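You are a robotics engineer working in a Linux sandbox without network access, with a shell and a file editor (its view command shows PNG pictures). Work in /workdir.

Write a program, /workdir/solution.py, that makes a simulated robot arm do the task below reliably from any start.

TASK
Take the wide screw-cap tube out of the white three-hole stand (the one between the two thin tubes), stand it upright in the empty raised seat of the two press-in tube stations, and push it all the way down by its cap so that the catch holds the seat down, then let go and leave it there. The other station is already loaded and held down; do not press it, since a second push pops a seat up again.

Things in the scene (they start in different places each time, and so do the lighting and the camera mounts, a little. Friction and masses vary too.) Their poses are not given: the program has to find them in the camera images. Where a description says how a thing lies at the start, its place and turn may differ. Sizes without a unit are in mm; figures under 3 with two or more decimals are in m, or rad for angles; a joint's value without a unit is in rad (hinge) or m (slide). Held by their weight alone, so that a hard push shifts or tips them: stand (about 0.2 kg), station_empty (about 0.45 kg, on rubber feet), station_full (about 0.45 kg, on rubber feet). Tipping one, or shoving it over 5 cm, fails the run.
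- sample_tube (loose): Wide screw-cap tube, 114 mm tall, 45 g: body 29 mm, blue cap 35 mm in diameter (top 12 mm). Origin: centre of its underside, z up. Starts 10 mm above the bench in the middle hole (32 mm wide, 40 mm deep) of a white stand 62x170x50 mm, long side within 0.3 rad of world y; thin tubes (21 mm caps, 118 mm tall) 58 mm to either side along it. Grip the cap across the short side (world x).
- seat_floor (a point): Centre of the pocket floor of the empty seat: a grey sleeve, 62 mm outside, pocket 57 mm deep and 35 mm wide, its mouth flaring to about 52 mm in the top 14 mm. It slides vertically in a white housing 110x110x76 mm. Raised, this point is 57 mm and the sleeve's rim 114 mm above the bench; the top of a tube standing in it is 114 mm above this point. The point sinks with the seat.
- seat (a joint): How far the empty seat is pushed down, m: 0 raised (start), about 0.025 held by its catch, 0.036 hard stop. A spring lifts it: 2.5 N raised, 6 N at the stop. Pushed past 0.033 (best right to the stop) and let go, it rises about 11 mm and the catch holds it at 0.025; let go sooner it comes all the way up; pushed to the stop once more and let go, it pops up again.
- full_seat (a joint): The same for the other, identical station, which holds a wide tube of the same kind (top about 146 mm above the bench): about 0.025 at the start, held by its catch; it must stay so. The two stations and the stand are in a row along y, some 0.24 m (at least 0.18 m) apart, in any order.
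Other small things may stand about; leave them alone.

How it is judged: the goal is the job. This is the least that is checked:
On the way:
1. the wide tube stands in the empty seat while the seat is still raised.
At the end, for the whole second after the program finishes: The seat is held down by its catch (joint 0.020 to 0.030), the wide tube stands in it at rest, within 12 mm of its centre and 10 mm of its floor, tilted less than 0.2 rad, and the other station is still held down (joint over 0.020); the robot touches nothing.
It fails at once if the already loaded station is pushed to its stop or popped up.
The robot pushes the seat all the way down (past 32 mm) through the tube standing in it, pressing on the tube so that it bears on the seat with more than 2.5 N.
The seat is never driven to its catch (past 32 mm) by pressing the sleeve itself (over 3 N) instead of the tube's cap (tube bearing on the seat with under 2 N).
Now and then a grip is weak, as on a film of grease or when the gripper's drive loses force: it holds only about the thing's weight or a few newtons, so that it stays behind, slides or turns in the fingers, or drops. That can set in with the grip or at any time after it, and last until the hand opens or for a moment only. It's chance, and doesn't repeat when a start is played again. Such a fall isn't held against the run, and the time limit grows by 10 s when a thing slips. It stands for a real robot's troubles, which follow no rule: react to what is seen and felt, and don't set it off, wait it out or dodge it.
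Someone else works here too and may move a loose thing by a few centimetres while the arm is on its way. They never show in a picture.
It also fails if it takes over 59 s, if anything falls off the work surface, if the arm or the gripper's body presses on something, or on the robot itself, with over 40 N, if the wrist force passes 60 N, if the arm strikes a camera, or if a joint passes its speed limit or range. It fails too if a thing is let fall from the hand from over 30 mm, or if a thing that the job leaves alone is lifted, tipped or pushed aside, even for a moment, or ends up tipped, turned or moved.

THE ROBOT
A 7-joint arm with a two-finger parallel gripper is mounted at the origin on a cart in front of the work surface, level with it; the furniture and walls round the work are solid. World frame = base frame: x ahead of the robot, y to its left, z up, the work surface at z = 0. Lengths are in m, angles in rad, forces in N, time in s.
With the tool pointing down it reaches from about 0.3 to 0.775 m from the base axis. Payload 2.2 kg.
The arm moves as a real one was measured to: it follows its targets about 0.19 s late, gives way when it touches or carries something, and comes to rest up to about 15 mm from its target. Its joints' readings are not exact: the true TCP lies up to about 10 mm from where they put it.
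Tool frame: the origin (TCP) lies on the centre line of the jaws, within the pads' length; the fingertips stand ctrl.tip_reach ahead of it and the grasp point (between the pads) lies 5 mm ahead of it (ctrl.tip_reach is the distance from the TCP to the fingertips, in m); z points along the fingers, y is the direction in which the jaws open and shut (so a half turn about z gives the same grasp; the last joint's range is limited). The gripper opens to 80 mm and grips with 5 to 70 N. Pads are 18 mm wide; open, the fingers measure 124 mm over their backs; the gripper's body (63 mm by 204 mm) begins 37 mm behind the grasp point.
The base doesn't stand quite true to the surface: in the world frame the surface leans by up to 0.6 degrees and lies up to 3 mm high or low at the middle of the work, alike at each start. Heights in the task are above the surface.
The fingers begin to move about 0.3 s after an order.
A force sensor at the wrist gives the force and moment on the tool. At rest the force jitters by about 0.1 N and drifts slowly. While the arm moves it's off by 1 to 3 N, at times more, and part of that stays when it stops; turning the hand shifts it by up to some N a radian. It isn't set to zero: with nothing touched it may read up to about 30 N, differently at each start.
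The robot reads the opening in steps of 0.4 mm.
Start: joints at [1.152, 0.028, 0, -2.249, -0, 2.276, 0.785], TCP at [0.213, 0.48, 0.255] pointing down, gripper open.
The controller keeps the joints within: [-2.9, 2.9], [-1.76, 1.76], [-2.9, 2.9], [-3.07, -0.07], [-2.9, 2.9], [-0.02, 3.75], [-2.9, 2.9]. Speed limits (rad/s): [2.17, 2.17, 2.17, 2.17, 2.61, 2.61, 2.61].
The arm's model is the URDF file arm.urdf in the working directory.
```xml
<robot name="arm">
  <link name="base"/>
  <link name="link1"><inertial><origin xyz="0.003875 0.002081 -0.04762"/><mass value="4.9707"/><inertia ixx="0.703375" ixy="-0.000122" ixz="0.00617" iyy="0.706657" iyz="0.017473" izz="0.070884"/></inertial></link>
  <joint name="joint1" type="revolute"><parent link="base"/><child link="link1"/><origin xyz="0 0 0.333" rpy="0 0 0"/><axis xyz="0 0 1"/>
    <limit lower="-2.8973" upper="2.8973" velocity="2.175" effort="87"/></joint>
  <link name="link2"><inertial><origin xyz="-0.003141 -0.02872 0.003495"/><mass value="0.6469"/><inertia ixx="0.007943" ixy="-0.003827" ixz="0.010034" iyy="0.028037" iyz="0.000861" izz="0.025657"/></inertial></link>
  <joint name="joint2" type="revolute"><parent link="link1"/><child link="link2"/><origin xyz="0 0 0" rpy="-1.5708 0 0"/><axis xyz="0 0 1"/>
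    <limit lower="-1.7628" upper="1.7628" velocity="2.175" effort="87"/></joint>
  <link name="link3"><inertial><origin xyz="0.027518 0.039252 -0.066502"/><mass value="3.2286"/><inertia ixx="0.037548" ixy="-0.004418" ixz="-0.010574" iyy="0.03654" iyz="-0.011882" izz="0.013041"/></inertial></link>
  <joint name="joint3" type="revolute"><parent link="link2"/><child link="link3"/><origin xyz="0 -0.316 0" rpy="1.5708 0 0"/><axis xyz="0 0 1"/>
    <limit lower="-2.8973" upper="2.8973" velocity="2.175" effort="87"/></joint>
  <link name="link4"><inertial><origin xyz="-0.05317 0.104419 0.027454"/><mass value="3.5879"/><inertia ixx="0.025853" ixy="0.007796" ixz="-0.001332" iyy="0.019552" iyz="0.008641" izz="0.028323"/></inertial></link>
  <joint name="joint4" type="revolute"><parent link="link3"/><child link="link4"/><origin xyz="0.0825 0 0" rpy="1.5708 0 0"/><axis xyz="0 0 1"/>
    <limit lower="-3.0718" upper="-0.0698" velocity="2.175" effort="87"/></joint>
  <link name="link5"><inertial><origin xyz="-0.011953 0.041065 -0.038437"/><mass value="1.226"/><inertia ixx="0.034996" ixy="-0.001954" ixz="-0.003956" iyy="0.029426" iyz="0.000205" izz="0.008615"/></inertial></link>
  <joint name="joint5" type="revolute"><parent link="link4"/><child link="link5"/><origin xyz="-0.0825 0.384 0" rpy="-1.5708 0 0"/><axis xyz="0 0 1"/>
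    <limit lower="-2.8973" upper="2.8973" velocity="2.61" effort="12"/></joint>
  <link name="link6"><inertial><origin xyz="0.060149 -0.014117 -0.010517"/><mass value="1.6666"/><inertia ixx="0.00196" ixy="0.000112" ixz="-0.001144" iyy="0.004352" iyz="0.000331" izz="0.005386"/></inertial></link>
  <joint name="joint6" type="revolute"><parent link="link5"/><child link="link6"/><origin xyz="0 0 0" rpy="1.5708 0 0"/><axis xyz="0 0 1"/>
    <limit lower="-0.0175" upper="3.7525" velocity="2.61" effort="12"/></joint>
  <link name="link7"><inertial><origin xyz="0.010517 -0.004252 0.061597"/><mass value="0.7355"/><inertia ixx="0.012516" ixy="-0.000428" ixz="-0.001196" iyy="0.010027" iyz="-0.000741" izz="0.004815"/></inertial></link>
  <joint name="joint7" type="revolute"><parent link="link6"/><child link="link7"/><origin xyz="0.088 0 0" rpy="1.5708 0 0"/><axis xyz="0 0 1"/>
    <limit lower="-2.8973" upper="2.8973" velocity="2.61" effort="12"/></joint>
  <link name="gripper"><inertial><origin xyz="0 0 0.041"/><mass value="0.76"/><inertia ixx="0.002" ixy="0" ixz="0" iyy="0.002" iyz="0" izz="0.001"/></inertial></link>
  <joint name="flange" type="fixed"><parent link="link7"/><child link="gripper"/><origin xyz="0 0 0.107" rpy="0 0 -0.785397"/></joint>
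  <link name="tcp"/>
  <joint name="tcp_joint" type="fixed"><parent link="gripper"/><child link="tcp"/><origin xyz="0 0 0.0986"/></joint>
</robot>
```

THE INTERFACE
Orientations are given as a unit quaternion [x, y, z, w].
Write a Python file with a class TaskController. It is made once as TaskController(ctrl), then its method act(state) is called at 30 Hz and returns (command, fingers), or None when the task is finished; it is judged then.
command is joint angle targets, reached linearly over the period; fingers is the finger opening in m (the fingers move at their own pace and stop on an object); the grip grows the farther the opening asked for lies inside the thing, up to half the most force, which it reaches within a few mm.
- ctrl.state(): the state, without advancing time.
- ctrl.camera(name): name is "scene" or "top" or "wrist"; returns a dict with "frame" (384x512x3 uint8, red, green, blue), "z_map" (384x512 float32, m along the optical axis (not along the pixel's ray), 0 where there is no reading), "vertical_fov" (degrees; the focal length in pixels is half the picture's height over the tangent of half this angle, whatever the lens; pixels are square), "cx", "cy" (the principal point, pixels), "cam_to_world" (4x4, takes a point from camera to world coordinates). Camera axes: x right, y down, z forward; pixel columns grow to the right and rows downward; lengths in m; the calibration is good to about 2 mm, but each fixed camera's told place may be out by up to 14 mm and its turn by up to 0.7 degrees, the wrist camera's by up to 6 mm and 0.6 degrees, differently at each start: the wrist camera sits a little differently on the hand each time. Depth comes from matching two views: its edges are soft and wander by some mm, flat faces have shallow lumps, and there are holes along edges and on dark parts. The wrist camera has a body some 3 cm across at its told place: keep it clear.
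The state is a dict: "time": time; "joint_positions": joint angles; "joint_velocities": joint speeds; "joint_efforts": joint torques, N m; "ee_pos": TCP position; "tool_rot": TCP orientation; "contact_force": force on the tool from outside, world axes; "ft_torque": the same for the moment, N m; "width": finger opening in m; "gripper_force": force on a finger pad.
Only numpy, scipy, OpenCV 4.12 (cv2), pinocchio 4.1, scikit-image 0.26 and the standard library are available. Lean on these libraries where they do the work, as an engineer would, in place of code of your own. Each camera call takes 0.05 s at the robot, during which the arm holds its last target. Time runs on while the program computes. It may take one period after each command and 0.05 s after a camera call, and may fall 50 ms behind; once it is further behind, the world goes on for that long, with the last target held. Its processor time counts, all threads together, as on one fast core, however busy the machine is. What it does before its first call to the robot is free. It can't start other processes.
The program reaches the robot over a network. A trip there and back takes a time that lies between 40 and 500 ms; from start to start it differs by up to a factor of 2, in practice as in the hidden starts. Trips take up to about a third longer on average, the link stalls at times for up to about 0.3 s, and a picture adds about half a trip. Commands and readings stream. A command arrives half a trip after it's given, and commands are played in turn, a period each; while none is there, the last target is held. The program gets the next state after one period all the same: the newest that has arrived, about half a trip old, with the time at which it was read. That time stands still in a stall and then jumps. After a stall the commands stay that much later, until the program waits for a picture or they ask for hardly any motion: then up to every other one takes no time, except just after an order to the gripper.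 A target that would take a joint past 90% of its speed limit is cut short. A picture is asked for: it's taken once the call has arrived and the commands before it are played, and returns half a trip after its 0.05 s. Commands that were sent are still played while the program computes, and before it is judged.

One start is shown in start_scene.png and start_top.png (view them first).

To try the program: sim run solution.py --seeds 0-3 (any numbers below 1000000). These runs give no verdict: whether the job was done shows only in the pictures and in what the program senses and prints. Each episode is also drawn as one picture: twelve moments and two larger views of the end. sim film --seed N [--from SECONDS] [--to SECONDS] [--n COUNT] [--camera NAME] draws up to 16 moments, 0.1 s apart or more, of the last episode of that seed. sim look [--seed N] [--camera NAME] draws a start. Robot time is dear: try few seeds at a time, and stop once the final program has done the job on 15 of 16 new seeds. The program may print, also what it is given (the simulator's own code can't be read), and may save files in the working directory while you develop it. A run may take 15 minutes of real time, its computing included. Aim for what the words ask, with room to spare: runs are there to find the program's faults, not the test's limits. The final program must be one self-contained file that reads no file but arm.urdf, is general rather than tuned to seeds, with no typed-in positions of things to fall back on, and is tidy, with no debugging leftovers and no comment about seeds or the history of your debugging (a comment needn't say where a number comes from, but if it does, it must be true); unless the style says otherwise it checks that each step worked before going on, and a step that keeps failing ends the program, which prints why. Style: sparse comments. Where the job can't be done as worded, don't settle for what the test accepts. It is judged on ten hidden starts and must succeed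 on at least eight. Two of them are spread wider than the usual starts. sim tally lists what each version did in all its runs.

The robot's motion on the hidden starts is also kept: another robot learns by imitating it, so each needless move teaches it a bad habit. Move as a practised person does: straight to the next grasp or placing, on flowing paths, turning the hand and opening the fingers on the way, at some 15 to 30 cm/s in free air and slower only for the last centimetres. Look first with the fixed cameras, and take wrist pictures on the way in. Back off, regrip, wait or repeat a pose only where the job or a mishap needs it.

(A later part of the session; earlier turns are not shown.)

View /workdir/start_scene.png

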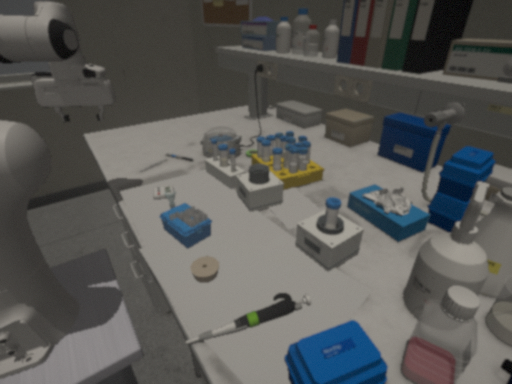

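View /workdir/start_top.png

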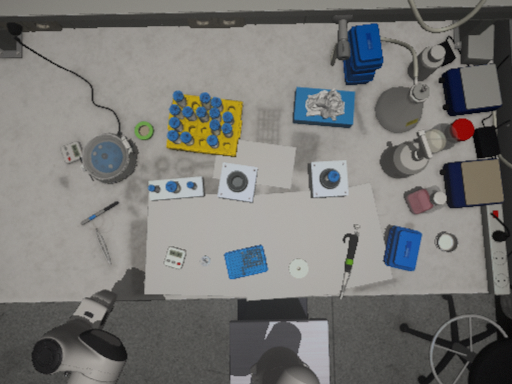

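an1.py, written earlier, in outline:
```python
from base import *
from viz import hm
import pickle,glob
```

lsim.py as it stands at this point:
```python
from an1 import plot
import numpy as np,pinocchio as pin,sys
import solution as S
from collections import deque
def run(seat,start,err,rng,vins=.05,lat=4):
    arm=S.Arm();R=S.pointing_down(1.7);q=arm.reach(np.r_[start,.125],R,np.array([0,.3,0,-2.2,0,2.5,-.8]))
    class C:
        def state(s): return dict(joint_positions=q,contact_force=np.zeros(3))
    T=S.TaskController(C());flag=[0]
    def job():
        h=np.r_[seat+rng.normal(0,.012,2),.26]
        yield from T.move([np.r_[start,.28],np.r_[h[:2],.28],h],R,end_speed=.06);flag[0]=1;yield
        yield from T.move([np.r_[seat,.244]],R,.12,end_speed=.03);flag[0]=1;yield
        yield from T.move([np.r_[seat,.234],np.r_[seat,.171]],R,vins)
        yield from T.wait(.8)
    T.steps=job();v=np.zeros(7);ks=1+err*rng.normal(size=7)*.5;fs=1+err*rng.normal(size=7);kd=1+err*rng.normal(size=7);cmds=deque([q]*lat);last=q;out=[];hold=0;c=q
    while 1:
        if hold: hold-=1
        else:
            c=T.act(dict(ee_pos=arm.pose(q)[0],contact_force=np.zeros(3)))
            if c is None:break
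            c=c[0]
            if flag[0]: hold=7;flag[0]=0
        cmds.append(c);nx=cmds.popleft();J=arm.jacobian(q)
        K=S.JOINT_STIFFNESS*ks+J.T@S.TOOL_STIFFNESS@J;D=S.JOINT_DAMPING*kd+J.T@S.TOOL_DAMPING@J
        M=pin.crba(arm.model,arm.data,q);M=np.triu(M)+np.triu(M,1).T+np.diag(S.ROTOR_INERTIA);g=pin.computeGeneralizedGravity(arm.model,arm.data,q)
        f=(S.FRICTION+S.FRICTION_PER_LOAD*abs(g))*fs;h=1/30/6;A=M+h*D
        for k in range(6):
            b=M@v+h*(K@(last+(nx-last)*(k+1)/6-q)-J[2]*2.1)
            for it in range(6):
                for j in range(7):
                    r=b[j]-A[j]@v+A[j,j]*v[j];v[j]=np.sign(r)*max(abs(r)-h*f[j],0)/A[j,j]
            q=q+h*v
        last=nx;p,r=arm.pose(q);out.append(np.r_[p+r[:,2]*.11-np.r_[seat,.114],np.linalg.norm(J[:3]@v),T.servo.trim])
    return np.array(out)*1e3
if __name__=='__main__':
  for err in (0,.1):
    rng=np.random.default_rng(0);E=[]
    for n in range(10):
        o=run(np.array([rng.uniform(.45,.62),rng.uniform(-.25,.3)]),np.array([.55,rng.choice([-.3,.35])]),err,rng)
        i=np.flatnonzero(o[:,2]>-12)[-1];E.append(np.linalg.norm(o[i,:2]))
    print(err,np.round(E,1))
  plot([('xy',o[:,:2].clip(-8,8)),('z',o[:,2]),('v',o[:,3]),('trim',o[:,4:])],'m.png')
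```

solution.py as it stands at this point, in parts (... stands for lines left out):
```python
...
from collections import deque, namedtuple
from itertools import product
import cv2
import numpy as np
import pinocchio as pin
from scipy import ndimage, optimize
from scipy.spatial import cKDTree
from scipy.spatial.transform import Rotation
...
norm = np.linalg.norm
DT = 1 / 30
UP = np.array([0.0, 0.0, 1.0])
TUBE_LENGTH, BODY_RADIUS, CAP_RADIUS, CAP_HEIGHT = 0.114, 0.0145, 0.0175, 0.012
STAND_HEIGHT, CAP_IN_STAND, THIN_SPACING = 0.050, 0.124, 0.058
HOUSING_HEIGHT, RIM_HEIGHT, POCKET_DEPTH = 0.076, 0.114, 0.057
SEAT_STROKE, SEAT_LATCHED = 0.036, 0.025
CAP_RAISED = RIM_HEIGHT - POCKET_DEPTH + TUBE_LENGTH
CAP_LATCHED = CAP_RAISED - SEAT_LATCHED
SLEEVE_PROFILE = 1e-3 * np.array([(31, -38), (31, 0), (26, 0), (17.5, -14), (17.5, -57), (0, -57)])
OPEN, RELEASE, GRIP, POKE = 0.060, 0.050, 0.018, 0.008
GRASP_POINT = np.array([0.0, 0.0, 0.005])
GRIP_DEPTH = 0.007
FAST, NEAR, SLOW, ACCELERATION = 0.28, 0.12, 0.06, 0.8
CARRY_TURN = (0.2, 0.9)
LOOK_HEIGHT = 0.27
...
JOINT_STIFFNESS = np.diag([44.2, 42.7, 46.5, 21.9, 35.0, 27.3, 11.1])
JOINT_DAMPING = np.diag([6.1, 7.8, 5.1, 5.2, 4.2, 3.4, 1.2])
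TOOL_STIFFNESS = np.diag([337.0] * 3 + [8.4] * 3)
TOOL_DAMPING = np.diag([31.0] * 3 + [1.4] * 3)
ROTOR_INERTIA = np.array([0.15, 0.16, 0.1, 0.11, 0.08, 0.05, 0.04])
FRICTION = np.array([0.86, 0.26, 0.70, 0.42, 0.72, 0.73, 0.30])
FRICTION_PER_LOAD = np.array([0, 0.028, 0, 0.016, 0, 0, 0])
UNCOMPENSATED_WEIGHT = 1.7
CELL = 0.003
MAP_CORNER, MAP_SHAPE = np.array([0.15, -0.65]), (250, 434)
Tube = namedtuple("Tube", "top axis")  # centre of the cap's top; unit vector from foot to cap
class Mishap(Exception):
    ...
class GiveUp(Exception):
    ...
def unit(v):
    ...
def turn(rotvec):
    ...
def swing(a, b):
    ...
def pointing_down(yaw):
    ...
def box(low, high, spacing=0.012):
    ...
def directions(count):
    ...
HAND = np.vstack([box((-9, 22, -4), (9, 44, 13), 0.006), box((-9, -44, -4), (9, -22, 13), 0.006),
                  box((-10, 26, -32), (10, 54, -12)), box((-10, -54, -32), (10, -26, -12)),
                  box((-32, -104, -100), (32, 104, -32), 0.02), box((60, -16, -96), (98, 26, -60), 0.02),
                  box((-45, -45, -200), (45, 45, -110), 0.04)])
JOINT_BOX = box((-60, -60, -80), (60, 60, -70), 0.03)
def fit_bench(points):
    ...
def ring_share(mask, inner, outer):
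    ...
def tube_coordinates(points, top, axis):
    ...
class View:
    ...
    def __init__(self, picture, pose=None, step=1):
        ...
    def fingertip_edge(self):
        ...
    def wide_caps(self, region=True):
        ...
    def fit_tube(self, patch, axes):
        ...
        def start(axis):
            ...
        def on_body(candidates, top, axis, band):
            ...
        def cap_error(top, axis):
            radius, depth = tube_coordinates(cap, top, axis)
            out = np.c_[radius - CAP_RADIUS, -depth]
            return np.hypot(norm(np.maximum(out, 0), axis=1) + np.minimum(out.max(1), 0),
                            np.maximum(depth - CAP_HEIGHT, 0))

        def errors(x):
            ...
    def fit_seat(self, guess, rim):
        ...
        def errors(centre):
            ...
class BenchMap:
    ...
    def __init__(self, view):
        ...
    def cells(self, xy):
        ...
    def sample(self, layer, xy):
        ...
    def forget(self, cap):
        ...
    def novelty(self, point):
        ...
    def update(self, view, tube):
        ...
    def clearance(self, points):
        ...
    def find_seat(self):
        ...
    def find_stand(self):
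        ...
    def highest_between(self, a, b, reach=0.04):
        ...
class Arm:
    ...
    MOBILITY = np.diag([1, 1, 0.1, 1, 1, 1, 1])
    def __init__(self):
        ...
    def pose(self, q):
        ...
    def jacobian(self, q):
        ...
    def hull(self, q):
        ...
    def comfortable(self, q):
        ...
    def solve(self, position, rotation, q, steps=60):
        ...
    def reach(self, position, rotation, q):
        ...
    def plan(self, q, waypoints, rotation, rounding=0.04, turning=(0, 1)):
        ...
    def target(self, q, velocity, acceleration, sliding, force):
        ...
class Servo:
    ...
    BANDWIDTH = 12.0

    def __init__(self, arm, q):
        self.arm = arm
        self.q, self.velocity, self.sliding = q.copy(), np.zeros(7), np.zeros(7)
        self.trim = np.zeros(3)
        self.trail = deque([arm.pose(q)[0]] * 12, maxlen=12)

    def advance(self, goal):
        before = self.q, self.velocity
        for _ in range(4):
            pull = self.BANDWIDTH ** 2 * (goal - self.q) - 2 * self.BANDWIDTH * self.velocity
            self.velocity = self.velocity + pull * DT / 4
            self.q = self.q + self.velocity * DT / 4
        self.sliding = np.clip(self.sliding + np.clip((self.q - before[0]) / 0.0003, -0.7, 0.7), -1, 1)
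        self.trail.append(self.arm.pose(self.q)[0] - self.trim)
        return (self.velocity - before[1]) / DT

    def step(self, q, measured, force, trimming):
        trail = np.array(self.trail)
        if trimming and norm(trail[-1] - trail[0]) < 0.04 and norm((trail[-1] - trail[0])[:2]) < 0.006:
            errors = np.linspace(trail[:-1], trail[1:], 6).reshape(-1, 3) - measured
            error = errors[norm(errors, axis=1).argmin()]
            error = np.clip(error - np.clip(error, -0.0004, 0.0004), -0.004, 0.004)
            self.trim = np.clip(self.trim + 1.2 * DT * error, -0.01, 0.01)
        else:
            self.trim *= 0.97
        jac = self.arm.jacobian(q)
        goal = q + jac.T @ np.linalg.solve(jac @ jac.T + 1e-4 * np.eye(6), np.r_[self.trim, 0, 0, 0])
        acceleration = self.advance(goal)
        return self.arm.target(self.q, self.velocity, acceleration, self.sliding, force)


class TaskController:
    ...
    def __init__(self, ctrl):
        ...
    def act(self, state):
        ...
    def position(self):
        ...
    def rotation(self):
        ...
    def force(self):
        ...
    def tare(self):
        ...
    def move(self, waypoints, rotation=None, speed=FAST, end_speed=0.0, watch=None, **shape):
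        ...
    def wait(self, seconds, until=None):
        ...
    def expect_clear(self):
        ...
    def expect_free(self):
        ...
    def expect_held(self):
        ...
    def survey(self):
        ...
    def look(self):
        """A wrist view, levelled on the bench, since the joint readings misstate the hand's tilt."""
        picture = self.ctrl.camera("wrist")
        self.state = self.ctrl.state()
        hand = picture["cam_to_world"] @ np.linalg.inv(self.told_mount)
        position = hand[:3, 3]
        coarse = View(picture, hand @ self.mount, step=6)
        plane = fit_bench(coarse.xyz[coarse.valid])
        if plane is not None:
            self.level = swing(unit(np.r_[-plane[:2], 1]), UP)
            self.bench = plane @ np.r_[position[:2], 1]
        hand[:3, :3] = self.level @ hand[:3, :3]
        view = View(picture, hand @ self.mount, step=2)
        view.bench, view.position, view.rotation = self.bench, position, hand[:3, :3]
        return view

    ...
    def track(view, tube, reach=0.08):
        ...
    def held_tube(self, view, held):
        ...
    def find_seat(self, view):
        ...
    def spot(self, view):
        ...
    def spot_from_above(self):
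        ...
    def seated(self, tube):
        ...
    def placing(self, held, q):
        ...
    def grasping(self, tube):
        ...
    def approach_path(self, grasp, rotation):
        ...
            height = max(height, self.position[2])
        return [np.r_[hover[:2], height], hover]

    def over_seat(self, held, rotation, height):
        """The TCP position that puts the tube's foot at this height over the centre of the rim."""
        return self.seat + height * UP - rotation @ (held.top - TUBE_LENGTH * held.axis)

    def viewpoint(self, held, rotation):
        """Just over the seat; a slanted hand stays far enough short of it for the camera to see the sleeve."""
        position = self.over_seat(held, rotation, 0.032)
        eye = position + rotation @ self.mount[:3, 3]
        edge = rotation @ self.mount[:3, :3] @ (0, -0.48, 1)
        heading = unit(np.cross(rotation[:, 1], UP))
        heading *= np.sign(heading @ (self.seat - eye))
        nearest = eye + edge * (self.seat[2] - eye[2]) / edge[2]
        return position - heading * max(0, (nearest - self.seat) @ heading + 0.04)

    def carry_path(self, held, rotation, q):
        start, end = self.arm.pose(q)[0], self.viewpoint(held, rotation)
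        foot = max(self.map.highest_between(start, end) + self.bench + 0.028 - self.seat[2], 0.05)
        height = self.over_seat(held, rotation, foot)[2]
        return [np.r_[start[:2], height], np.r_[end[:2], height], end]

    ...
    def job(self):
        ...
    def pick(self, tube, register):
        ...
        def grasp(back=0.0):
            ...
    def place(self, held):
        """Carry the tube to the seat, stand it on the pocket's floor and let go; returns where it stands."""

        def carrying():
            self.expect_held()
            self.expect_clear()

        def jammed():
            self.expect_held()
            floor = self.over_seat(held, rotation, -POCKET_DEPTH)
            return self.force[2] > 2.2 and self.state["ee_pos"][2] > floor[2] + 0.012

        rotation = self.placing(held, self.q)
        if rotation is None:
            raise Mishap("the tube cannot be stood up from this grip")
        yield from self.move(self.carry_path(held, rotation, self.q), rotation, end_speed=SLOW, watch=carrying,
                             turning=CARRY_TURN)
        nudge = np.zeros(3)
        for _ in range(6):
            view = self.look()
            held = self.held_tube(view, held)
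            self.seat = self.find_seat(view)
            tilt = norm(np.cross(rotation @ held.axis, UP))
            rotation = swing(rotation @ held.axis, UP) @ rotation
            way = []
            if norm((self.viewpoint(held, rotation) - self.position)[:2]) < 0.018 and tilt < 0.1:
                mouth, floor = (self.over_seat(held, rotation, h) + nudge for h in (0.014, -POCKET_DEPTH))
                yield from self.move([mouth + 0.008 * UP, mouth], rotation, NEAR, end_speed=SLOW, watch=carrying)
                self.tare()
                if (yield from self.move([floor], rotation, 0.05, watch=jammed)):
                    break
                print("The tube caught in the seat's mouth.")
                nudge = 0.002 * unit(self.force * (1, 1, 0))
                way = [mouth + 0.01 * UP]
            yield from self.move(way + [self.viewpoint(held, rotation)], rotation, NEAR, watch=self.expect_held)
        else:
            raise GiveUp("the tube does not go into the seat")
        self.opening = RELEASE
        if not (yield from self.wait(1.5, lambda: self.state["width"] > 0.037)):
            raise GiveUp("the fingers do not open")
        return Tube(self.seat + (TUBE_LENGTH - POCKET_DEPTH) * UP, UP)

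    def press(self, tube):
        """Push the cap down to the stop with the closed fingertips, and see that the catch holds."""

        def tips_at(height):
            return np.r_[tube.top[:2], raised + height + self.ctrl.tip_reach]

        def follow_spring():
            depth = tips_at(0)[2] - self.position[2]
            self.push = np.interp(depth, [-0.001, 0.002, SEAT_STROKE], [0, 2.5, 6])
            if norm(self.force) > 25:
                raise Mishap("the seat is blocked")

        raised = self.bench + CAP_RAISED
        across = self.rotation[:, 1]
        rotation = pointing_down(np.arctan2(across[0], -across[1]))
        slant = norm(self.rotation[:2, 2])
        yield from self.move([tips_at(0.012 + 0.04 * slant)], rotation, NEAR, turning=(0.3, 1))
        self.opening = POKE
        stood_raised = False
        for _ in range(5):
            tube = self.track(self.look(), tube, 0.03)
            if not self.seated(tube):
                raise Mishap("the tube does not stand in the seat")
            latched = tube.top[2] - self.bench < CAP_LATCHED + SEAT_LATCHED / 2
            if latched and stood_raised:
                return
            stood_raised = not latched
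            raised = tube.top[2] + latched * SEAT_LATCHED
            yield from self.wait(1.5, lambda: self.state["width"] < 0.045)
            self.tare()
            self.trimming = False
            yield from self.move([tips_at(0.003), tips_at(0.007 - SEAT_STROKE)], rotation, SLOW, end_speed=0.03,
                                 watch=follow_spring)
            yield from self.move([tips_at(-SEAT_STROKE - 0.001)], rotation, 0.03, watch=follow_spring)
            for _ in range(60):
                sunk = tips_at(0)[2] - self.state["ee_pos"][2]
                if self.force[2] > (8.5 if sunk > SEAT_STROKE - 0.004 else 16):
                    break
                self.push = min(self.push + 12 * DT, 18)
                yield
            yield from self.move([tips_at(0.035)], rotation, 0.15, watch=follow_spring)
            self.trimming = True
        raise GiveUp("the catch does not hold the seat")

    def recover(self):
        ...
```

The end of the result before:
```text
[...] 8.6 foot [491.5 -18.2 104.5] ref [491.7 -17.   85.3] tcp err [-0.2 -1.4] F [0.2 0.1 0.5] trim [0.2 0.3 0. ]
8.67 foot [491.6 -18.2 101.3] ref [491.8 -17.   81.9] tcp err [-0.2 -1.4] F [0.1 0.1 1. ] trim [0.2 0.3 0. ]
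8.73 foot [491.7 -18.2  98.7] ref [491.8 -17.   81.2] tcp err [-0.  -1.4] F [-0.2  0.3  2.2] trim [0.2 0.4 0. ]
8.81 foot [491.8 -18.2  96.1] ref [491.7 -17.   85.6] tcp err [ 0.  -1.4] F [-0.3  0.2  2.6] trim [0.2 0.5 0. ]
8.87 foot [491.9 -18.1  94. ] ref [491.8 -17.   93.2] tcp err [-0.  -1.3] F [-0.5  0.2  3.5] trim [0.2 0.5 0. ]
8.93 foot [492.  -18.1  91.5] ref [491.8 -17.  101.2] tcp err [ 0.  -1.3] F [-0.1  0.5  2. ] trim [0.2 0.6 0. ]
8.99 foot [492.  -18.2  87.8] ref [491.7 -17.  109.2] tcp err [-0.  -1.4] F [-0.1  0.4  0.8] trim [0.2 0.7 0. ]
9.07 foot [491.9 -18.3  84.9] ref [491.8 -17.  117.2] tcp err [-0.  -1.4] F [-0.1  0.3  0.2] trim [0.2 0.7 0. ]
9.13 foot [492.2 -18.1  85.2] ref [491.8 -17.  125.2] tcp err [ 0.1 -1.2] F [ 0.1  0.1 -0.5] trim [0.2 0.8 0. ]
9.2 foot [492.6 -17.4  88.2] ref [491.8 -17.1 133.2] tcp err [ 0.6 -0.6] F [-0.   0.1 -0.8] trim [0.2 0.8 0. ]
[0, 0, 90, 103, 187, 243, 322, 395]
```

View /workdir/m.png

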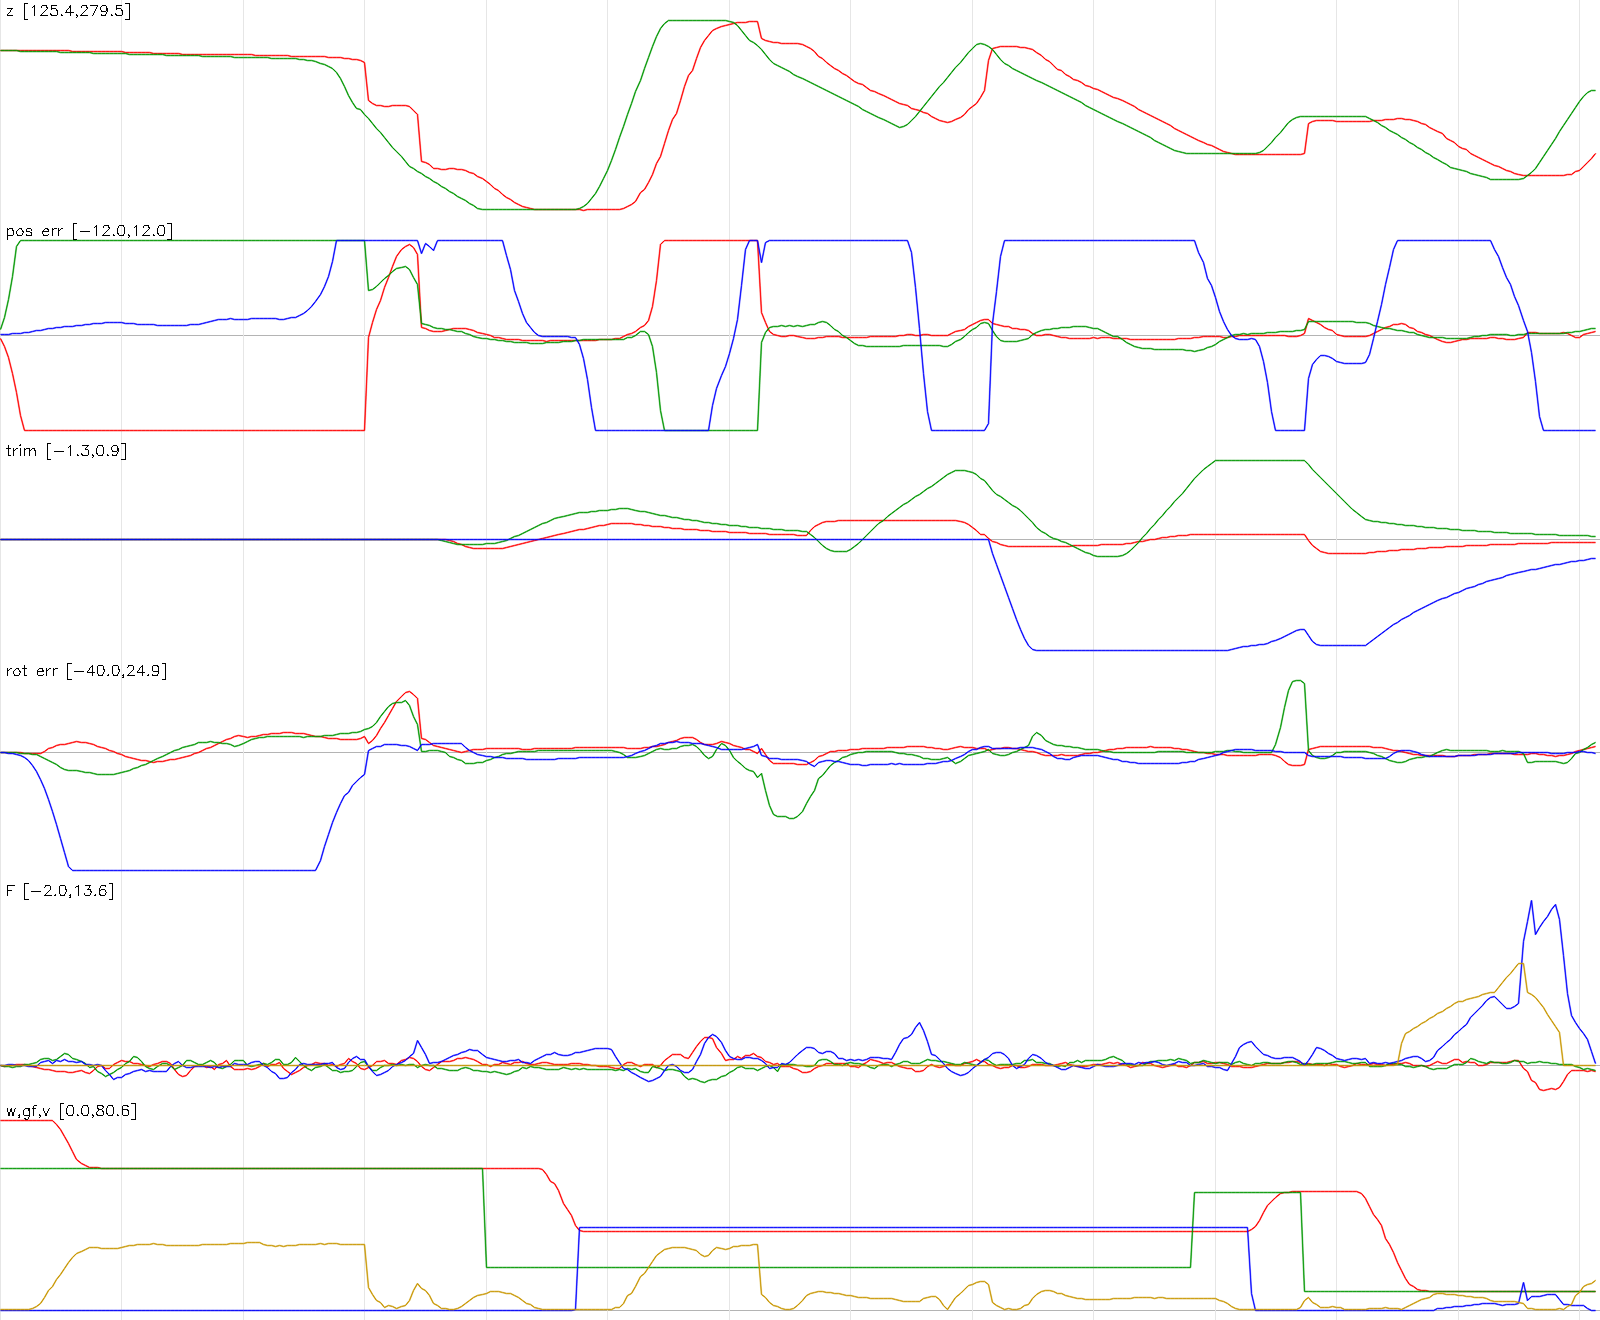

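```bash
cd /workdir; cat > replay.py <<'E'
from an1 import plot
import solution as S,numpy as np,pickle,glob,cv2
np.set_printoptions(precision=1,suppress=True,linewidth=200)
def load(f):
    log,pics=pickle.load(open(f,'rb'));it=iter(pics)
    class C:
        tip_reach=.0136
        def state(s):return log[0][0]
        def camera(s,n):return s.next if hasattr(s,'next') else next(it)[2]
    c=C();T=S.TaskController(c);T.survey()
    def look(i): c.next=pics[i][2];return T.look()
    return T,look,pics,log
if __name__=='__main__':
  ims=[]
  for f in sorted(glob.glob('data/run*')+glob.glob('old/run*')):
    T,look,pics,log=load(f);seat=T.map.find_seat();print(f,(T.mount-T.told_mount)[:3,3]*1e3)
    for i in range(3,len(pics)):
        v=look(i);w=log[pics[i][1]-1][0]['width']
        if .03<w<.037:
            t=T.held_tube(v,S.Tube(np.zeros(3),-S.UP));P=(v.xyz[v.valid]-v.position)@v.rotation
            top,ax=t.top,t.axis;tag='held'
        else:
            t=T.track(v,S.Tube(v.position*[1,1,0]+[0,0,.127 if i==3 else .16],S.UP));P=v.xyz[v.valid];top,ax=t.top,S.UP;tag='free'
            sf=v.fit_seat(seat,.114) if i>3 else None
            if sf is not None: tag='cap-seat %s'%((t.top-sf)[:2]*1e3)
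        r,s=S.tube_coordinates(P,top,ax);out=[]
        for a in (25,40,55,70,85,100):
            m=(r<.019)&(r>.011)&(s>a*1e-3)&(s<a*1e-3+.012);X=P[m][:,:2]
            if m.sum()>25:
                c=S.optimize.least_squares(lambda c:np.linalg.norm(X-c,axis=1)-.0145,top[:2],loss='soft_l1',f_scale=.0005).x;out.append((c-(top[:2] if tag!='held' else 0))*1e3)
        print(' ',i,tag,'foot',(t.top-.114*t.axis)[:2]*1e3 if tag=='held' else '',*out)
E
python3 replay.py
```

```text
data/run_455479.pkl [ 4.6 -0.9  0.9]
  3 free foot  [-0.2  0.5] [0.  0.3] [-0.4  0.1] [-0.1  1.6]
  4 held foot [1.8 1.6] [ 2.1 -0.5] [1.9 0.1] [1.7 0.7] [1.8 0.9] [1.2 1.2]
  5 held foot [2.  1.8] [ 2.  -0.4] [ 1.9 -0. ] [1.7 0.6] [1.8 0.9] [1.4 1.3]
  6 cap-seat [-1.9 -0. ] foot  [-0.1  0.5] [-0.1  0.3] [-0.7  0.3] [-0.1  0.5]
  7 free foot  [-0.2  0.5] [-0.6  0.5] [-1.   0.3] [-0.5  0.5]
data/run_462386.pkl [2.3 3.8 2.3]
  3 free foot  [-0.3  0.4] [-0.2  0.5] [-0.2  0.3] [-0.6  1.6]
  4 held foot [2.7 1.1] [ 2.3 -0.1] [ 2.3 -0.1] [2.3 0.3] [2.1 0.4] [2.  0.9]
  5 held foot [2.7 1. ] [ 2.2 -0.2] [ 2.3 -0.2] [2.2 0.2] [2.  0.5] [1.9 0.5]
  6 cap-seat [-1.7 -1.7] foot  [-0.1  0.6] [-0.2  0.6] [-0.4  0.5] [0.  0.7] [ 2.9 -2.3]
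  7 free foot  [-0.3  0.5] [-0.4  0.7] [-0.6  0.3] [0.  0.4] [ 2.5 -1.3]
data/run_466251.pkl [-1.  -0.1 -2.6]
  3 free foot  [0.  0.5] [-0.   0.3] [-0.2 -0.2] [-0.3  1.6]
  4 held foot [1.9 2.1] [ 1.7 -0. ] [1.6 0.4] [1.5 0.7] [1.6 1.2] [1.5 1.4]
  5 cap-seat [-1.2 -1.5] foot  [-0.2  0.4] [-0.1  0.4] [-0.5  0.2] [0.1 0.4] [ 1.2 -0.9]
  6 free foot  [-0.2  0.4] [-0.1  0.2] [-0.6 -0.1] [-0.2  0. ] [ 0.8 -0.4]
data/run_469833.pkl [-0.9 -0.3  4.1]
  3 free foot  [0.2 0.4] [0.1 0.6] [0.  0.6] [0.5 2. ]
  4 held foot [2.4 0.2] [2. 0.] [ 2.  -0.1] [2.1 0. ] [ 1.9 -0. ] [1.3 0.8]
  5 held foot [2.3 0.3] [2.  0.1] [2.1 0.1] [ 2.  -0.1] [ 1.9 -0.1] [1.3 0.5]
  6 cap-seat [ 0.4 -2.3] foot  [0.4 0.4] [0.2 0.7] [0.3 0.5] [-0.1  0.8] [-2.3 -0.6]
  7 free foot  [0.1 0.3] [0.3 0.1] [0.4 0.1] [0.2 0.5] [-0.8 -0.5]
old/run_452_-158.pkl [ 3.1 -1.6  3.4]
  3 free foot  [0.2 0.4] [0.4 0.1] [ 0.3 -0.1] [0.3 1.6]
  4 held foot [1.1 1.5] [0.7 0.2] [0.7 0.4] [0.8 0.7] [0.6 1. ] [0.4 1.5]
  5 held foot [1.2 1.5] [0.7 0.4] [0.6 0.6] [0.9 0.9] [0.7 1. ] [0.6 1.7]
  6 cap-seat [-1.8 -1.5] foot  [-0.   0.6] [0.  0.6] [-0.1  0.5] [-0.   0.6] [ 0.9 -2.4]
  7 free foot  [0.3 0.5] [0.2 0.4] [0.1 0.5] [0.9 0.4] [ 2.  -1.3]
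old/run_501_-5.pkl [ 4.6 -0.9  0.9]
  3 free foot  [0.1 0.5] [-0.2  0.2] [-0.1 -0.1] [0.1 1.6]
  4 held foot [-1.3 -0.6] [-0.6 -0.8] [-0.8 -0.8] [-1.2 -0.5] [-1.3 -0.7] [-1.5 -0.1]
  5 held foot [ 0.8 -0.4] [ 0.1 -0.9] [ 0.1 -0.7] [ 0.1 -0.6] [ 0.3 -0.5] [ 0.1 -0.3]
  6 cap-seat [-2.4 -0.7] foot  [-0.   0.4] [-0.1  0.4] [-0.7  0.2] [0.  0.5]
  7 free foot  [-0.2  0.3] [-0.2  0.5] [-0.8  0.3] [-0.5  0.6]
  8 free foot  [-1.8  0.1] [-2.5 -0.2] [-0.7  0.1] [-2.9 -0.2]
  9 free foot  [1.  0.7] [1.2 0.7] [0.4 1. ] [1.9 1.1]
old/run_552_324.pkl [2.3 3.8 2.3]
  3 free foot  [-0.4  0.4] [-0.2  0.6] [-0.4  0. ] [-0.4  1.5]
  4 held foot [2.4 1.9] [ 1.3 -0. ] [1.4 0.4] [1.5 0.7] [1.5 0.9] [1.4 1.7]
  5 held foot [2.1 2.2] [1.3 0. ] [1.3 0.5] [1.4 0.7] [1.3 1.1] [1.2 1.6]
  6 free foot  [0.  0.8] [-0.1  0.8] [-0.3  0.9] [-0.1  1.2]
```

```bash
cd /workdir; python3 - <<'E'
s=open('solution.py').read()
def rep(a,b):
    global s
    assert s.count(a)==1,a
    s=s.replace(a,b)
rep('out = np.c_[radius - CAP_RADIUS, -depth]','out = np.c_[radius - CAP_RADIUS + 0.0005, -depth]  # soft depth edges make the cap look slimmer')
rep('''    def step(self, q, measured, force, trimming):''','''    def coast(self, q):
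        """Catch up with the arm, which moves on towards its last target during a picture."""
        for _ in range(6):
            self.advance(q)

    def step(self, q, measured, force, trimming):''')
rep('''        jac = self.arm.jacobian(q)
        goal = q + jac.T @ np.linalg.solve(jac @ jac.T + 1e-4 * np.eye(6), np.r_[self.trim, 0, 0, 0])
        acceleration = self.advance(goal)
''','''        acceleration = self.advance(q)
''')
rep('''    def advance(self, goal):
''','''    def advance(self, q):
        jac = self.arm.jacobian(q)
        goal = q + jac.T @ np.linalg.solve(jac @ jac.T + 1e-4 * np.eye(6), np.r_[self.trim, 0, 0, 0])
''')
rep('''        self.state = self.ctrl.state()
        hand =''','''        self.state = self.ctrl.state()
        self.servo.coast(self.q)
        hand =''')
rep('''    def viewpoint(self, held, rotation):''','''    def viewpoint(self, held, rotation, height=0.036):''')
rep('position = self.over_seat(held, rotation, 0.032)','position = self.over_seat(held, rotation, height)')
rep('self.seat[2], 0.05)','self.seat[2], 0.055)')
a=s.index('        def jammed():');b=s.index('        self.opening = RELEASE')
s=s[:a]+'''        rotation = self.placing(held, self.q)
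        if rotation is None:
            raise Mishap("the tube cannot be stood up from this grip")
        yield from self.move(self.carry_path(held, rotation, self.q), rotation, end_speed=0.1, watch=carrying,
                             turning=CARRY_TURN)
        nudge, aim = np.zeros(3), None
        for _ in range(9):
            view = self.look()
            held = self.held_tube(view, held)
            self.seat = self.find_seat(view)
            rotation = swing(rotation @ held.axis, UP) @ rotation
            before, aim = aim, self.viewpoint(held, rotation, 0.015)
            if before is not None and norm((aim - before)[:2]) < 0.005:
                if (yield from self.insert(held, rotation, nudge)):
                    break
                print("The tube caught in the seat's mouth.")
                nudge = 0.002 * unit(self.force * (1, 1, 0))
                yield from self.move([self.over_seat(held, rotation, 0.015)], rotation, NEAR, watch=carrying)
            yield from self.move([aim], rotation, NEAR, end_speed=0.04, watch=carrying)
        else:
            raise GiveUp("the tube does not go into the seat")
'''+s[b:]
rep('''    def press(self, tube):''','''    def insert(self, held, rotation, nudge):
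        """Lower the tube to the pocket's floor; returns False if it catches and pushes the seat down instead."""

        def caught():
            self.expect_held()
            depth = mouth[2] - self.state["ee_pos"][2]
            return self.force[2] > (2.2 if depth > 0.028 else 4.5) and self.state["ee_pos"][2] > floor[2] + 0.012

        mouth, floor = (self.over_seat(held, rotation, height) + nudge for height in (0.011, -POCKET_DEPTH))
        yield from self.move([mouth], rotation, NEAR, end_speed=0.05, watch=self.expect_held)
        self.tare()
        for _ in range(2):
            if (yield from self.move([floor], rotation, 0.05, watch=caught)):
                return True
            if not (yield from self.wait(0.7, lambda: self.force[2] < 1.2)):
                break
        return False

    def press(self, tube):''')
open('solution.py','w').write(s)
E
python3 replay.py | cut -c1-90 | head -14
sed -i 's/if flag\[0\]: hold=7;flag\[0\]=0/if flag[0]: hold=7;flag[0]=0;T.servo.coast(T.q)/' lsim.py; python3 lsim.py
mv data/run_* old/; cat solution.py dbg_tail.py > dbg.py; sim run dbg.py --seeds 5-10
```

```text
data/run_455479.pkl [ 4.6 -0.9  0.9]
  3 free foot  [-0.4  0.1] [-0.2 -0. ] [-0.6 -0.3] [0.2 1.5]
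  4 held foot [1.4 1.6] [ 2.1 -0.5] [1.9 0.1] [1.7 0.7] [1.8 0.9] [1.2 1.2]
  5 held foot [1.6 1.8] [ 2.  -0.4] [ 1.9 -0. ] [1.7 0.6] [1.8 0.9] [1.4 1.3]
  6 cap-seat [-1.8  0.4] foot  [-0.2  0.1] [-0.2 -0.2] [-0.7 -0.1] [-0.2  0.1]
  7 free foot  [-0.3  0.2] [-0.7  0.1] [-1.  -0.1] [-0.6  0.1]
data/run_462386.pkl [2.3 3.8 2.3]
  3 free foot  [-0.2  0.1] [-0.2  0.2] [-0.2 -0.1] [-0.6  1.6]
  4 held foot [2.3 1.1] [ 2.3 -0.1] [ 2.3 -0.1] [2.3 0.3] [2.1 0.4] [2.  0.9]
  5 held foot [2.2 1. ] [ 2.2 -0.2] [ 2.3 -0.2] [2.2 0.2] [2.  0.5] [1.9 0.5]
  6 cap-seat [-1.8 -1.2] foot  [0.1 0.2] [-0.1  0.2] [-0.3  0.1] [0.  0.3] [ 3.  -2.7]
  7 free foot  [-0.2  0.2] [-0.4  0.3] [-0.6 -0.1] [0.1 0. ] [ 2.6 -1.6]
data/run_466251.pkl [-1.  -0.1 -2.6]
  3 free foot  [0.  0.2] [-0.1 -0. ] [-0.2 -0.5] [-0.4  1.6]
0 [0.4 0.6 0.6 0.4 0.5 0.4 0.3 0.4 0.6 0.3]
0.1 [0.5 0.8 1.1 0.5 0.9 0.1 1.4 0.8 0.2 0.7]
seed 5: ran (14.12 s)
  peaks (forces smoothed over 0.04 s; joint_speed as a share of its limit): {'wrist_N': 12.68, 'joint_speed': 0.39}
  printed:
    3.24 track [636.2, 47.1, 128.1] [-0.4, -0.5] h 123.4 hand [620.2, 63.8, 234.4]
    3.94 track [636.8, 47.9, 128.1] [0.8, -2.1] h 123.2 hand [636.1, 47.5, 171.0]
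    7.09 held [0.6, 0.4, -2.3] [-2.2, 0.4] -> [1.5, -0.7, -2.3] [2.0, -14.5] seat [527.2, -146.0, 118.1] [529.1, -149.5, 116.6]
    7.58 held [1.5, -0.7, -2.3] [2.0, -14.5] -> [1.6, -0.9, -2.3] [3.8, -18.2] seat [529.1, -149.5, 116.6] [529.3, -149.5, 116.5]
    10.14 track [529.0, -148.9, 173.6] [6.4, 3.5] h 170.6 hand [531.7, -149.4, 180.8]
    12.78 track [528.3, -149.4, 148.7] [3.2, 0.2] h 145.8 hand [531.1, -147.9, 201.8]
    The tube stands in the seat and the catch holds.
    data/run_443020.pkl
seed 6: ran (14.22 s)
  peaks (forces smoothed over 0.04 s; joint_speed as a share of its limit): {'wrist_N': 12.98, 'joint_speed': 0.42}
  printed:
    2.56 track [570.7, 263.7, 128.5] [-1.5, -15.5] h 123.4 hand [545.5, 278.4, 237.3]
    3.2 track [570.9, 264.4, 128.8] [-1.3, -9.5] h 123.5 hand [569.7, 264.7, 179.8]
    7.18 held [0.6, -0.1, -2.1] [-9.3, -2.4] -> [1.7, -0.2, -2.1] [0.1, -4.8] seat [530.3, -178.7, 118.5] [526.7, -176.0, 116.8]
    7.59 held [1.7, -0.2, -2.1] [0.1, -4.8] -> [1.7, -0.1, -2.1] [-2.3, -2.0] seat [526.7, -176.0, 116.8] [526.7, -175.4, 116.8]
    10.18 track [526.3, -176.1, 173.9] [3.1, -1.7] h 171.0 hand [528.7, -175.6, 184.0]
    12.87 track [526.1, -176.5, 149.1] [2.0, -3.7] h 146.1 hand [528.0, -175.6, 202.0]
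    The tube stands in the seat and the catch holds.
    data/run_447229.pkl
seed 7: ran (14.66 s)
  peaks (forces smoothed over 0.04 s; joint_speed as a share of its limit): {'wrist_N': 16.03, 'joint_speed': 0.41}
  printed:
    3.02 track [524.5, 17.2, 126.9] [2.5, -8.0] h 123.4 hand [514.0, 36.1, 235.1]
    3.71 track [525.1, 17.9, 126.8] [-3.0, -5.8] h 123.3 hand [524.8, 18.1, 180.0]
    7.09 held [0.6, 0.1, -1.9] [-6.5, -0.8] -> [2.3, -0.5, -1.7] [1.2, -1.1] seat [653.8, -241.4, 116.9] [646.3, -245.9, 118.4]
    7.54 held [2.3, -0.5, -1.7] [1.2, -1.1] -> [2.3, -0.5, -1.7] [2.2, -1.7] seat [646.3, -245.9, 118.4] [645.6, -246.0, 118.2]
    10.14 track [646.2, -245.7, 175.5] [8.4, -3.2] h 171.1 hand [647.0, -246.4, 183.7]
    13.31 track [645.9, -245.6, 150.6] [3.0, 1.0] h 146.3 hand [648.1, -244.7, 204.3]
    The tube stands in the seat and the catch holds.
    data/run_461700.pkl
seed 8: ran (15.37 s, 0.17 s of it while the program computed)
  peaks (forces smoothed over 0.04 s; joint_speed as a share of its limit): {'wrist_N': 14.49, 'joint_speed': 0.53}
  printed:
    3.31 track [614.3, 58.9, 128.5] [3.4, -11.0] h 123.1 hand [599.7, 70.9, 235.2]
    4.03 track [614.6, 59.6, 128.4] [-2.7, -8.6] h 123.0 hand [614.1, 59.3, 177.9]
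    7.6 held [0.1, 0.6, -2.4] [-4.8, -7.6] -> [0.7, -0.8, -2.4] [4.9, -23.2] seat [549.5, -261.8, 118.5] [549.5, -263.7, 117.7]
    8.12 held [0.7, -0.8, -2.4] [4.9, -23.2] -> [0.7, -0.9, -2.4] [3.2, -24.4] seat [549.5, -263.7, 117.7] [549.8, -263.9, 117.4]
    10.86 track [549.2, -263.3, 174.3] [12.3, 5.3] h 170.5 hand [551.8, -263.9, 185.4]
    13.95 track [548.8, -263.8, 149.5] [8.2, 1.1] h 145.7 hand [550.9, -262.4, 202.6]
    The tube stands in the seat and the catch holds.
    data/run_441716.pkl
seed 9: ran (13.62 s, 0.05 s of it while the program computed)
  peaks (forces smoothed over 0.04 s; joint_speed as a share of its limit): {'wrist_N': 11.55, 'joint_speed': 0.37}
  printed:
    2.82 track [522.8, 12.3, 126.8] [5.5, -3.2] h 123.8 hand [522.6, 40.3, 237.2]
    3.48 track [523.2, 13.1, 126.8] [-1.1, -6.1] h 123.7 hand [526.6, 14.1, 178.0]
    6.73 held [0.4, 0.3, -1.8] [-6.1, -1.2] -> [1.7, -0.6, -1.8] [0.5, -12.4] seat [638.3, -239.1, 116.8] [637.3, -243.3, 117.2]
    7.17 held [1.7, -0.6, -1.8] [0.5, -12.4] -> [1.8, -0.6, -1.8] [0.2, -10.3] seat [637.3, -243.3, 117.2] [637.2, -243.6, 117.7]
    9.71 track [637.2, -243.2, 175.4] [3.7, -4.6] h 171.5 hand [639.2, -243.7, 183.0]
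    12.28 track [636.7, -243.3, 150.4] [5.0, -3.8] h 146.7 hand [639.2, -241.5, 204.4]
    The tube stands in the seat and the catch holds.
    data/run_445674.pkl
seed 10: ran (13.52 s)
  peaks (forces smoothed over 0.04 s; joint_speed as a share of its limit): {'wrist_N': 11.43, 'joint_speed': 0.34}
  printed:
    2.88 track [510.2, 2.7, 126.6] [-8.3, -9.3] h 123.5 hand [497.0, 26.0, 234.3]
    3.5 track [510.8, 3.5, 126.5] [-4.4, -5.9] h 123.3 hand [509.2, 4.5, 179.9]
    6.79 held [0.4, 0.1, -1.7] [-6.6, -3.3] -> [1.8, -0.9, -1.8] [-1.0, -10.0] seat [615.4, -192.5, 116.6] [613.7, -194.3, 117.3]
    7.21 held [1.8, -0.9, -1.8] [-1.0, -10.0] -> [1.9, -1.0, -1.7] [-2.2, -11.5] seat [613.7, -194.3, 117.3] [613.4, -194.6, 117.6]
    9.69 track [613.2, -194.2, 175.1] [3.3, -2.2] h 171.1 hand [615.5, -194.7, 182.9]
    12.18 track [612.8, -194.7, 150.0] [2.3, -8.3] h 146.1 hand [615.1, -193.8, 204.0]
    The tube stands in the seat and the catch holds.
    data/run_456205.pkl
seed 5 drawn, picture: /workdir/pics/film_20_5.png
seed 6 drawn, picture: /workdir/pics/film_20_6.png
seed 7 drawn, picture: /workdir/pics/film_20_7.png
seed 8 drawn, picture: /workdir/pics/film_20_8.png
seed 9 drawn, picture: /workdir/pics/film_20_9.png
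seed 10 drawn, picture: /workdir/pics/film_20_10.png
6 run
```

```bash
cd /workdir; cat > drop_tail.py <<'E'
def HOOK(s,r):
    if not hasattr(s,'dropped'):
        if s.opening==GRIP and s.state['width']<.037:
            if not hasattr(s,'p0'):
                s.p0=s.position;s.u=US[int(s.pics[0][2]['cam_to_world'][0,3]*1e6)%len(US)];print('drop at',s.u)
            u=norm((s.position-s.p0)[:2])/norm((s.seat-s.p0)[:2])
            if (u>s.u if s.u>0 else s.position[2]-s.p0[2]>-s.u): s.dropped=0
        else: return r
    if hasattr(s,'dropped'):
        s.dropped+=1
        if s.dropped<7: return r[0],.042
    return r
_sp=TaskController.spot;_sa=TaskController.spot_from_above;_pl=TaskController.placing;_gr=TaskController.grasping
def sp(s,v):
    t=_sp(s,v);print(round(s.state['time'],2),'spot',t and (_r(t.top),_r(t.axis)));return t
def sa(s):
    t=_sa(s);print('above',_r(t));return t
def gr(s,t):
    r=_gr(s,t);print('grasp z',_r(r[:,2]),'x',_r(r[:,0]));return r
TaskController.spot=sp;TaskController.spot_from_above=sa;TaskController.grasping=gr
E
mk(){ (cat solution.py dbg_tail.py; echo "US=$1"; cat drop_tail.py) > drop.py; }; mk "[0.2]"; sim run drop.py --seeds 5-7
```

```text
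seed 5: ran (16.12 s, 0.16 s of it while the program computed)
  peaks (forces smoothed over 0.04 s; joint_speed as a share of its limit): {'wrist_N': 3.87, 'joint_speed': 0.59}
  printed:
    grasp z [0.0, 0.0, -1000.0] x [-193.8, 981.0, 0.0]
    3.24 track [636.2, 47.1, 128.1] [-0.4, -0.5] h 123.4 hand [620.2, 63.8, 234.4]
    3.94 track [636.8, 47.9, 128.1] [0.8, -2.1] h 123.2 hand [636.1, 47.5, 171.0]
    drop at 0.2
    Mishap at 7.1 s: the tube slipped out of the fingers.
    8.01 spot ([662.9, -182.3, 20.3], [525.3, -850.4, 28.3])
    8.97 spot ([661.9, -184.3, 21.7], [510.0, -859.5, 33.6])
    grasp z [-200.0, 337.0, -920.0] x [-469.5, 791.2, 391.9]
    10.3 track [661.3, -183.9, 20.7] [518.8, -854.2] h 17.5 hand [675.8, -208.9, 145.7]
    11.02 track [661.9, -183.9, 20.4] [519.7, -853.6] h 17.6 hand [669.7, -198.0, 72.1]
    14.72 held [-6.3, 0.3, 1.5] [-905.9, 11.4] -> [-5.2, -0.7, 2.1] [-906.0, -8.2] seat [527.2, -146.0, 118.1] None
    Giving up: the empty seat is not where it was.
    data/run_443020.pkl
seed 6: ran (23.08 s, 0.27 s of it while the program computed)
  peaks (forces smoothed over 0.04 s; joint_speed as a share of its limit): {'wrist_N': 13.27, 'joint_speed': 0.59}
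  printed:
    grasp z [0.0, 0.0, -1000.0] x [-112.0, 993.7, 0.0]
    2.56 track [570.7, 263.7, 128.5] [-1.5, -15.5] h 123.4 hand [545.5, 278.4, 237.3]
    3.2 track [570.9, 264.4, 128.8] [-1.3, -9.5] h 123.5 hand [569.7, 264.7, 179.8]
    drop at 0.2
    Mishap at 6.4 s: the tube slipped out of the fingers.
    7.25 spot ([645.4, -12.5, 21.0], [611.9, -790.3, 31.8])
    8.19 spot ([646.8, -13.5, 21.8], [614.6, -788.3, 30.0])
    grasp z [-421.6, 540.7, -728.0] x [-447.6, 574.1, 685.6]
    9.62 track [643.4, -13.8, 19.9] [615.3, -787.7] h 17.2 hand [670.7, -55.9, 115.0]
    10.29 track [644.1, -13.7, 19.7] [616.1, -787.1] h 17.1 hand [667.4, -41.3, 61.8]
    14.14 held [-5.1, 0.2, 1.4] [-707.2, 1.9] -> [-1.9, 0.0, 4.3] [-708.1, -10.4] seat [530.3, -178.7, 118.5] [526.6, -177.7, 119.3]
    14.87 held [-1.9, 0.0, 4.3] [-708.1, -10.4] -> [-1.9, -0.0, 4.2] [-707.8, -11.5] seat [526.6, -177.7, 119.3] [527.1, -177.6, 119.1]
    18.33 track [527.2, -177.5, 174.1] [-3.1, 1.2] h 170.8 hand [530.0, -181.1, 219.7]
    21.68 track [527.1, -176.7, 149.0] [-15.3, 3.7] h 146.1 hand [529.5, -177.4, 202.5]
    The tube stands in the seat and the catch holds.
    data/run_447229.pkl
seed 7: ran (9.61 s, 0.12 s of it while the program computed)
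  peaks (forces smoothed over 0.04 s; joint_speed as a share of its limit): {'wrist_N': 2.11, 'joint_speed': 0.41}
  printed:
    grasp z [0.0, 0.0, -1000.0] x [345.9, 938.3, 0.0]
    3.02 track [524.5, 17.2, 126.9] [2.5, -8.0] h 123.4 hand [514.0, 36.1, 235.1]
    3.71 track [525.1, 17.9, 126.8] [-3.0, -5.8] h 123.3 hand [524.8, 18.1, 180.0]
    drop at 0.2
    Mishap at 6.7 s: the tube slipped out of the fingers.
    7.7 spot ([686.1, -177.8, 22.1], [799.4, -600.0, 31.4])
    8.18 spot ([686.3, -177.9, 22.1], [801.3, -597.5, 29.7])
    Giving up: the fallen tube lies where the hand cannot take it.
    data/run_461700.pkl
seed 5 drawn, picture: /workdir/pics/film_23_5.png
seed 6 drawn, picture: /workdir/pics/film_23_6.png
seed 7 drawn, picture: /workdir/pics/film_23_7.png
3 run
```

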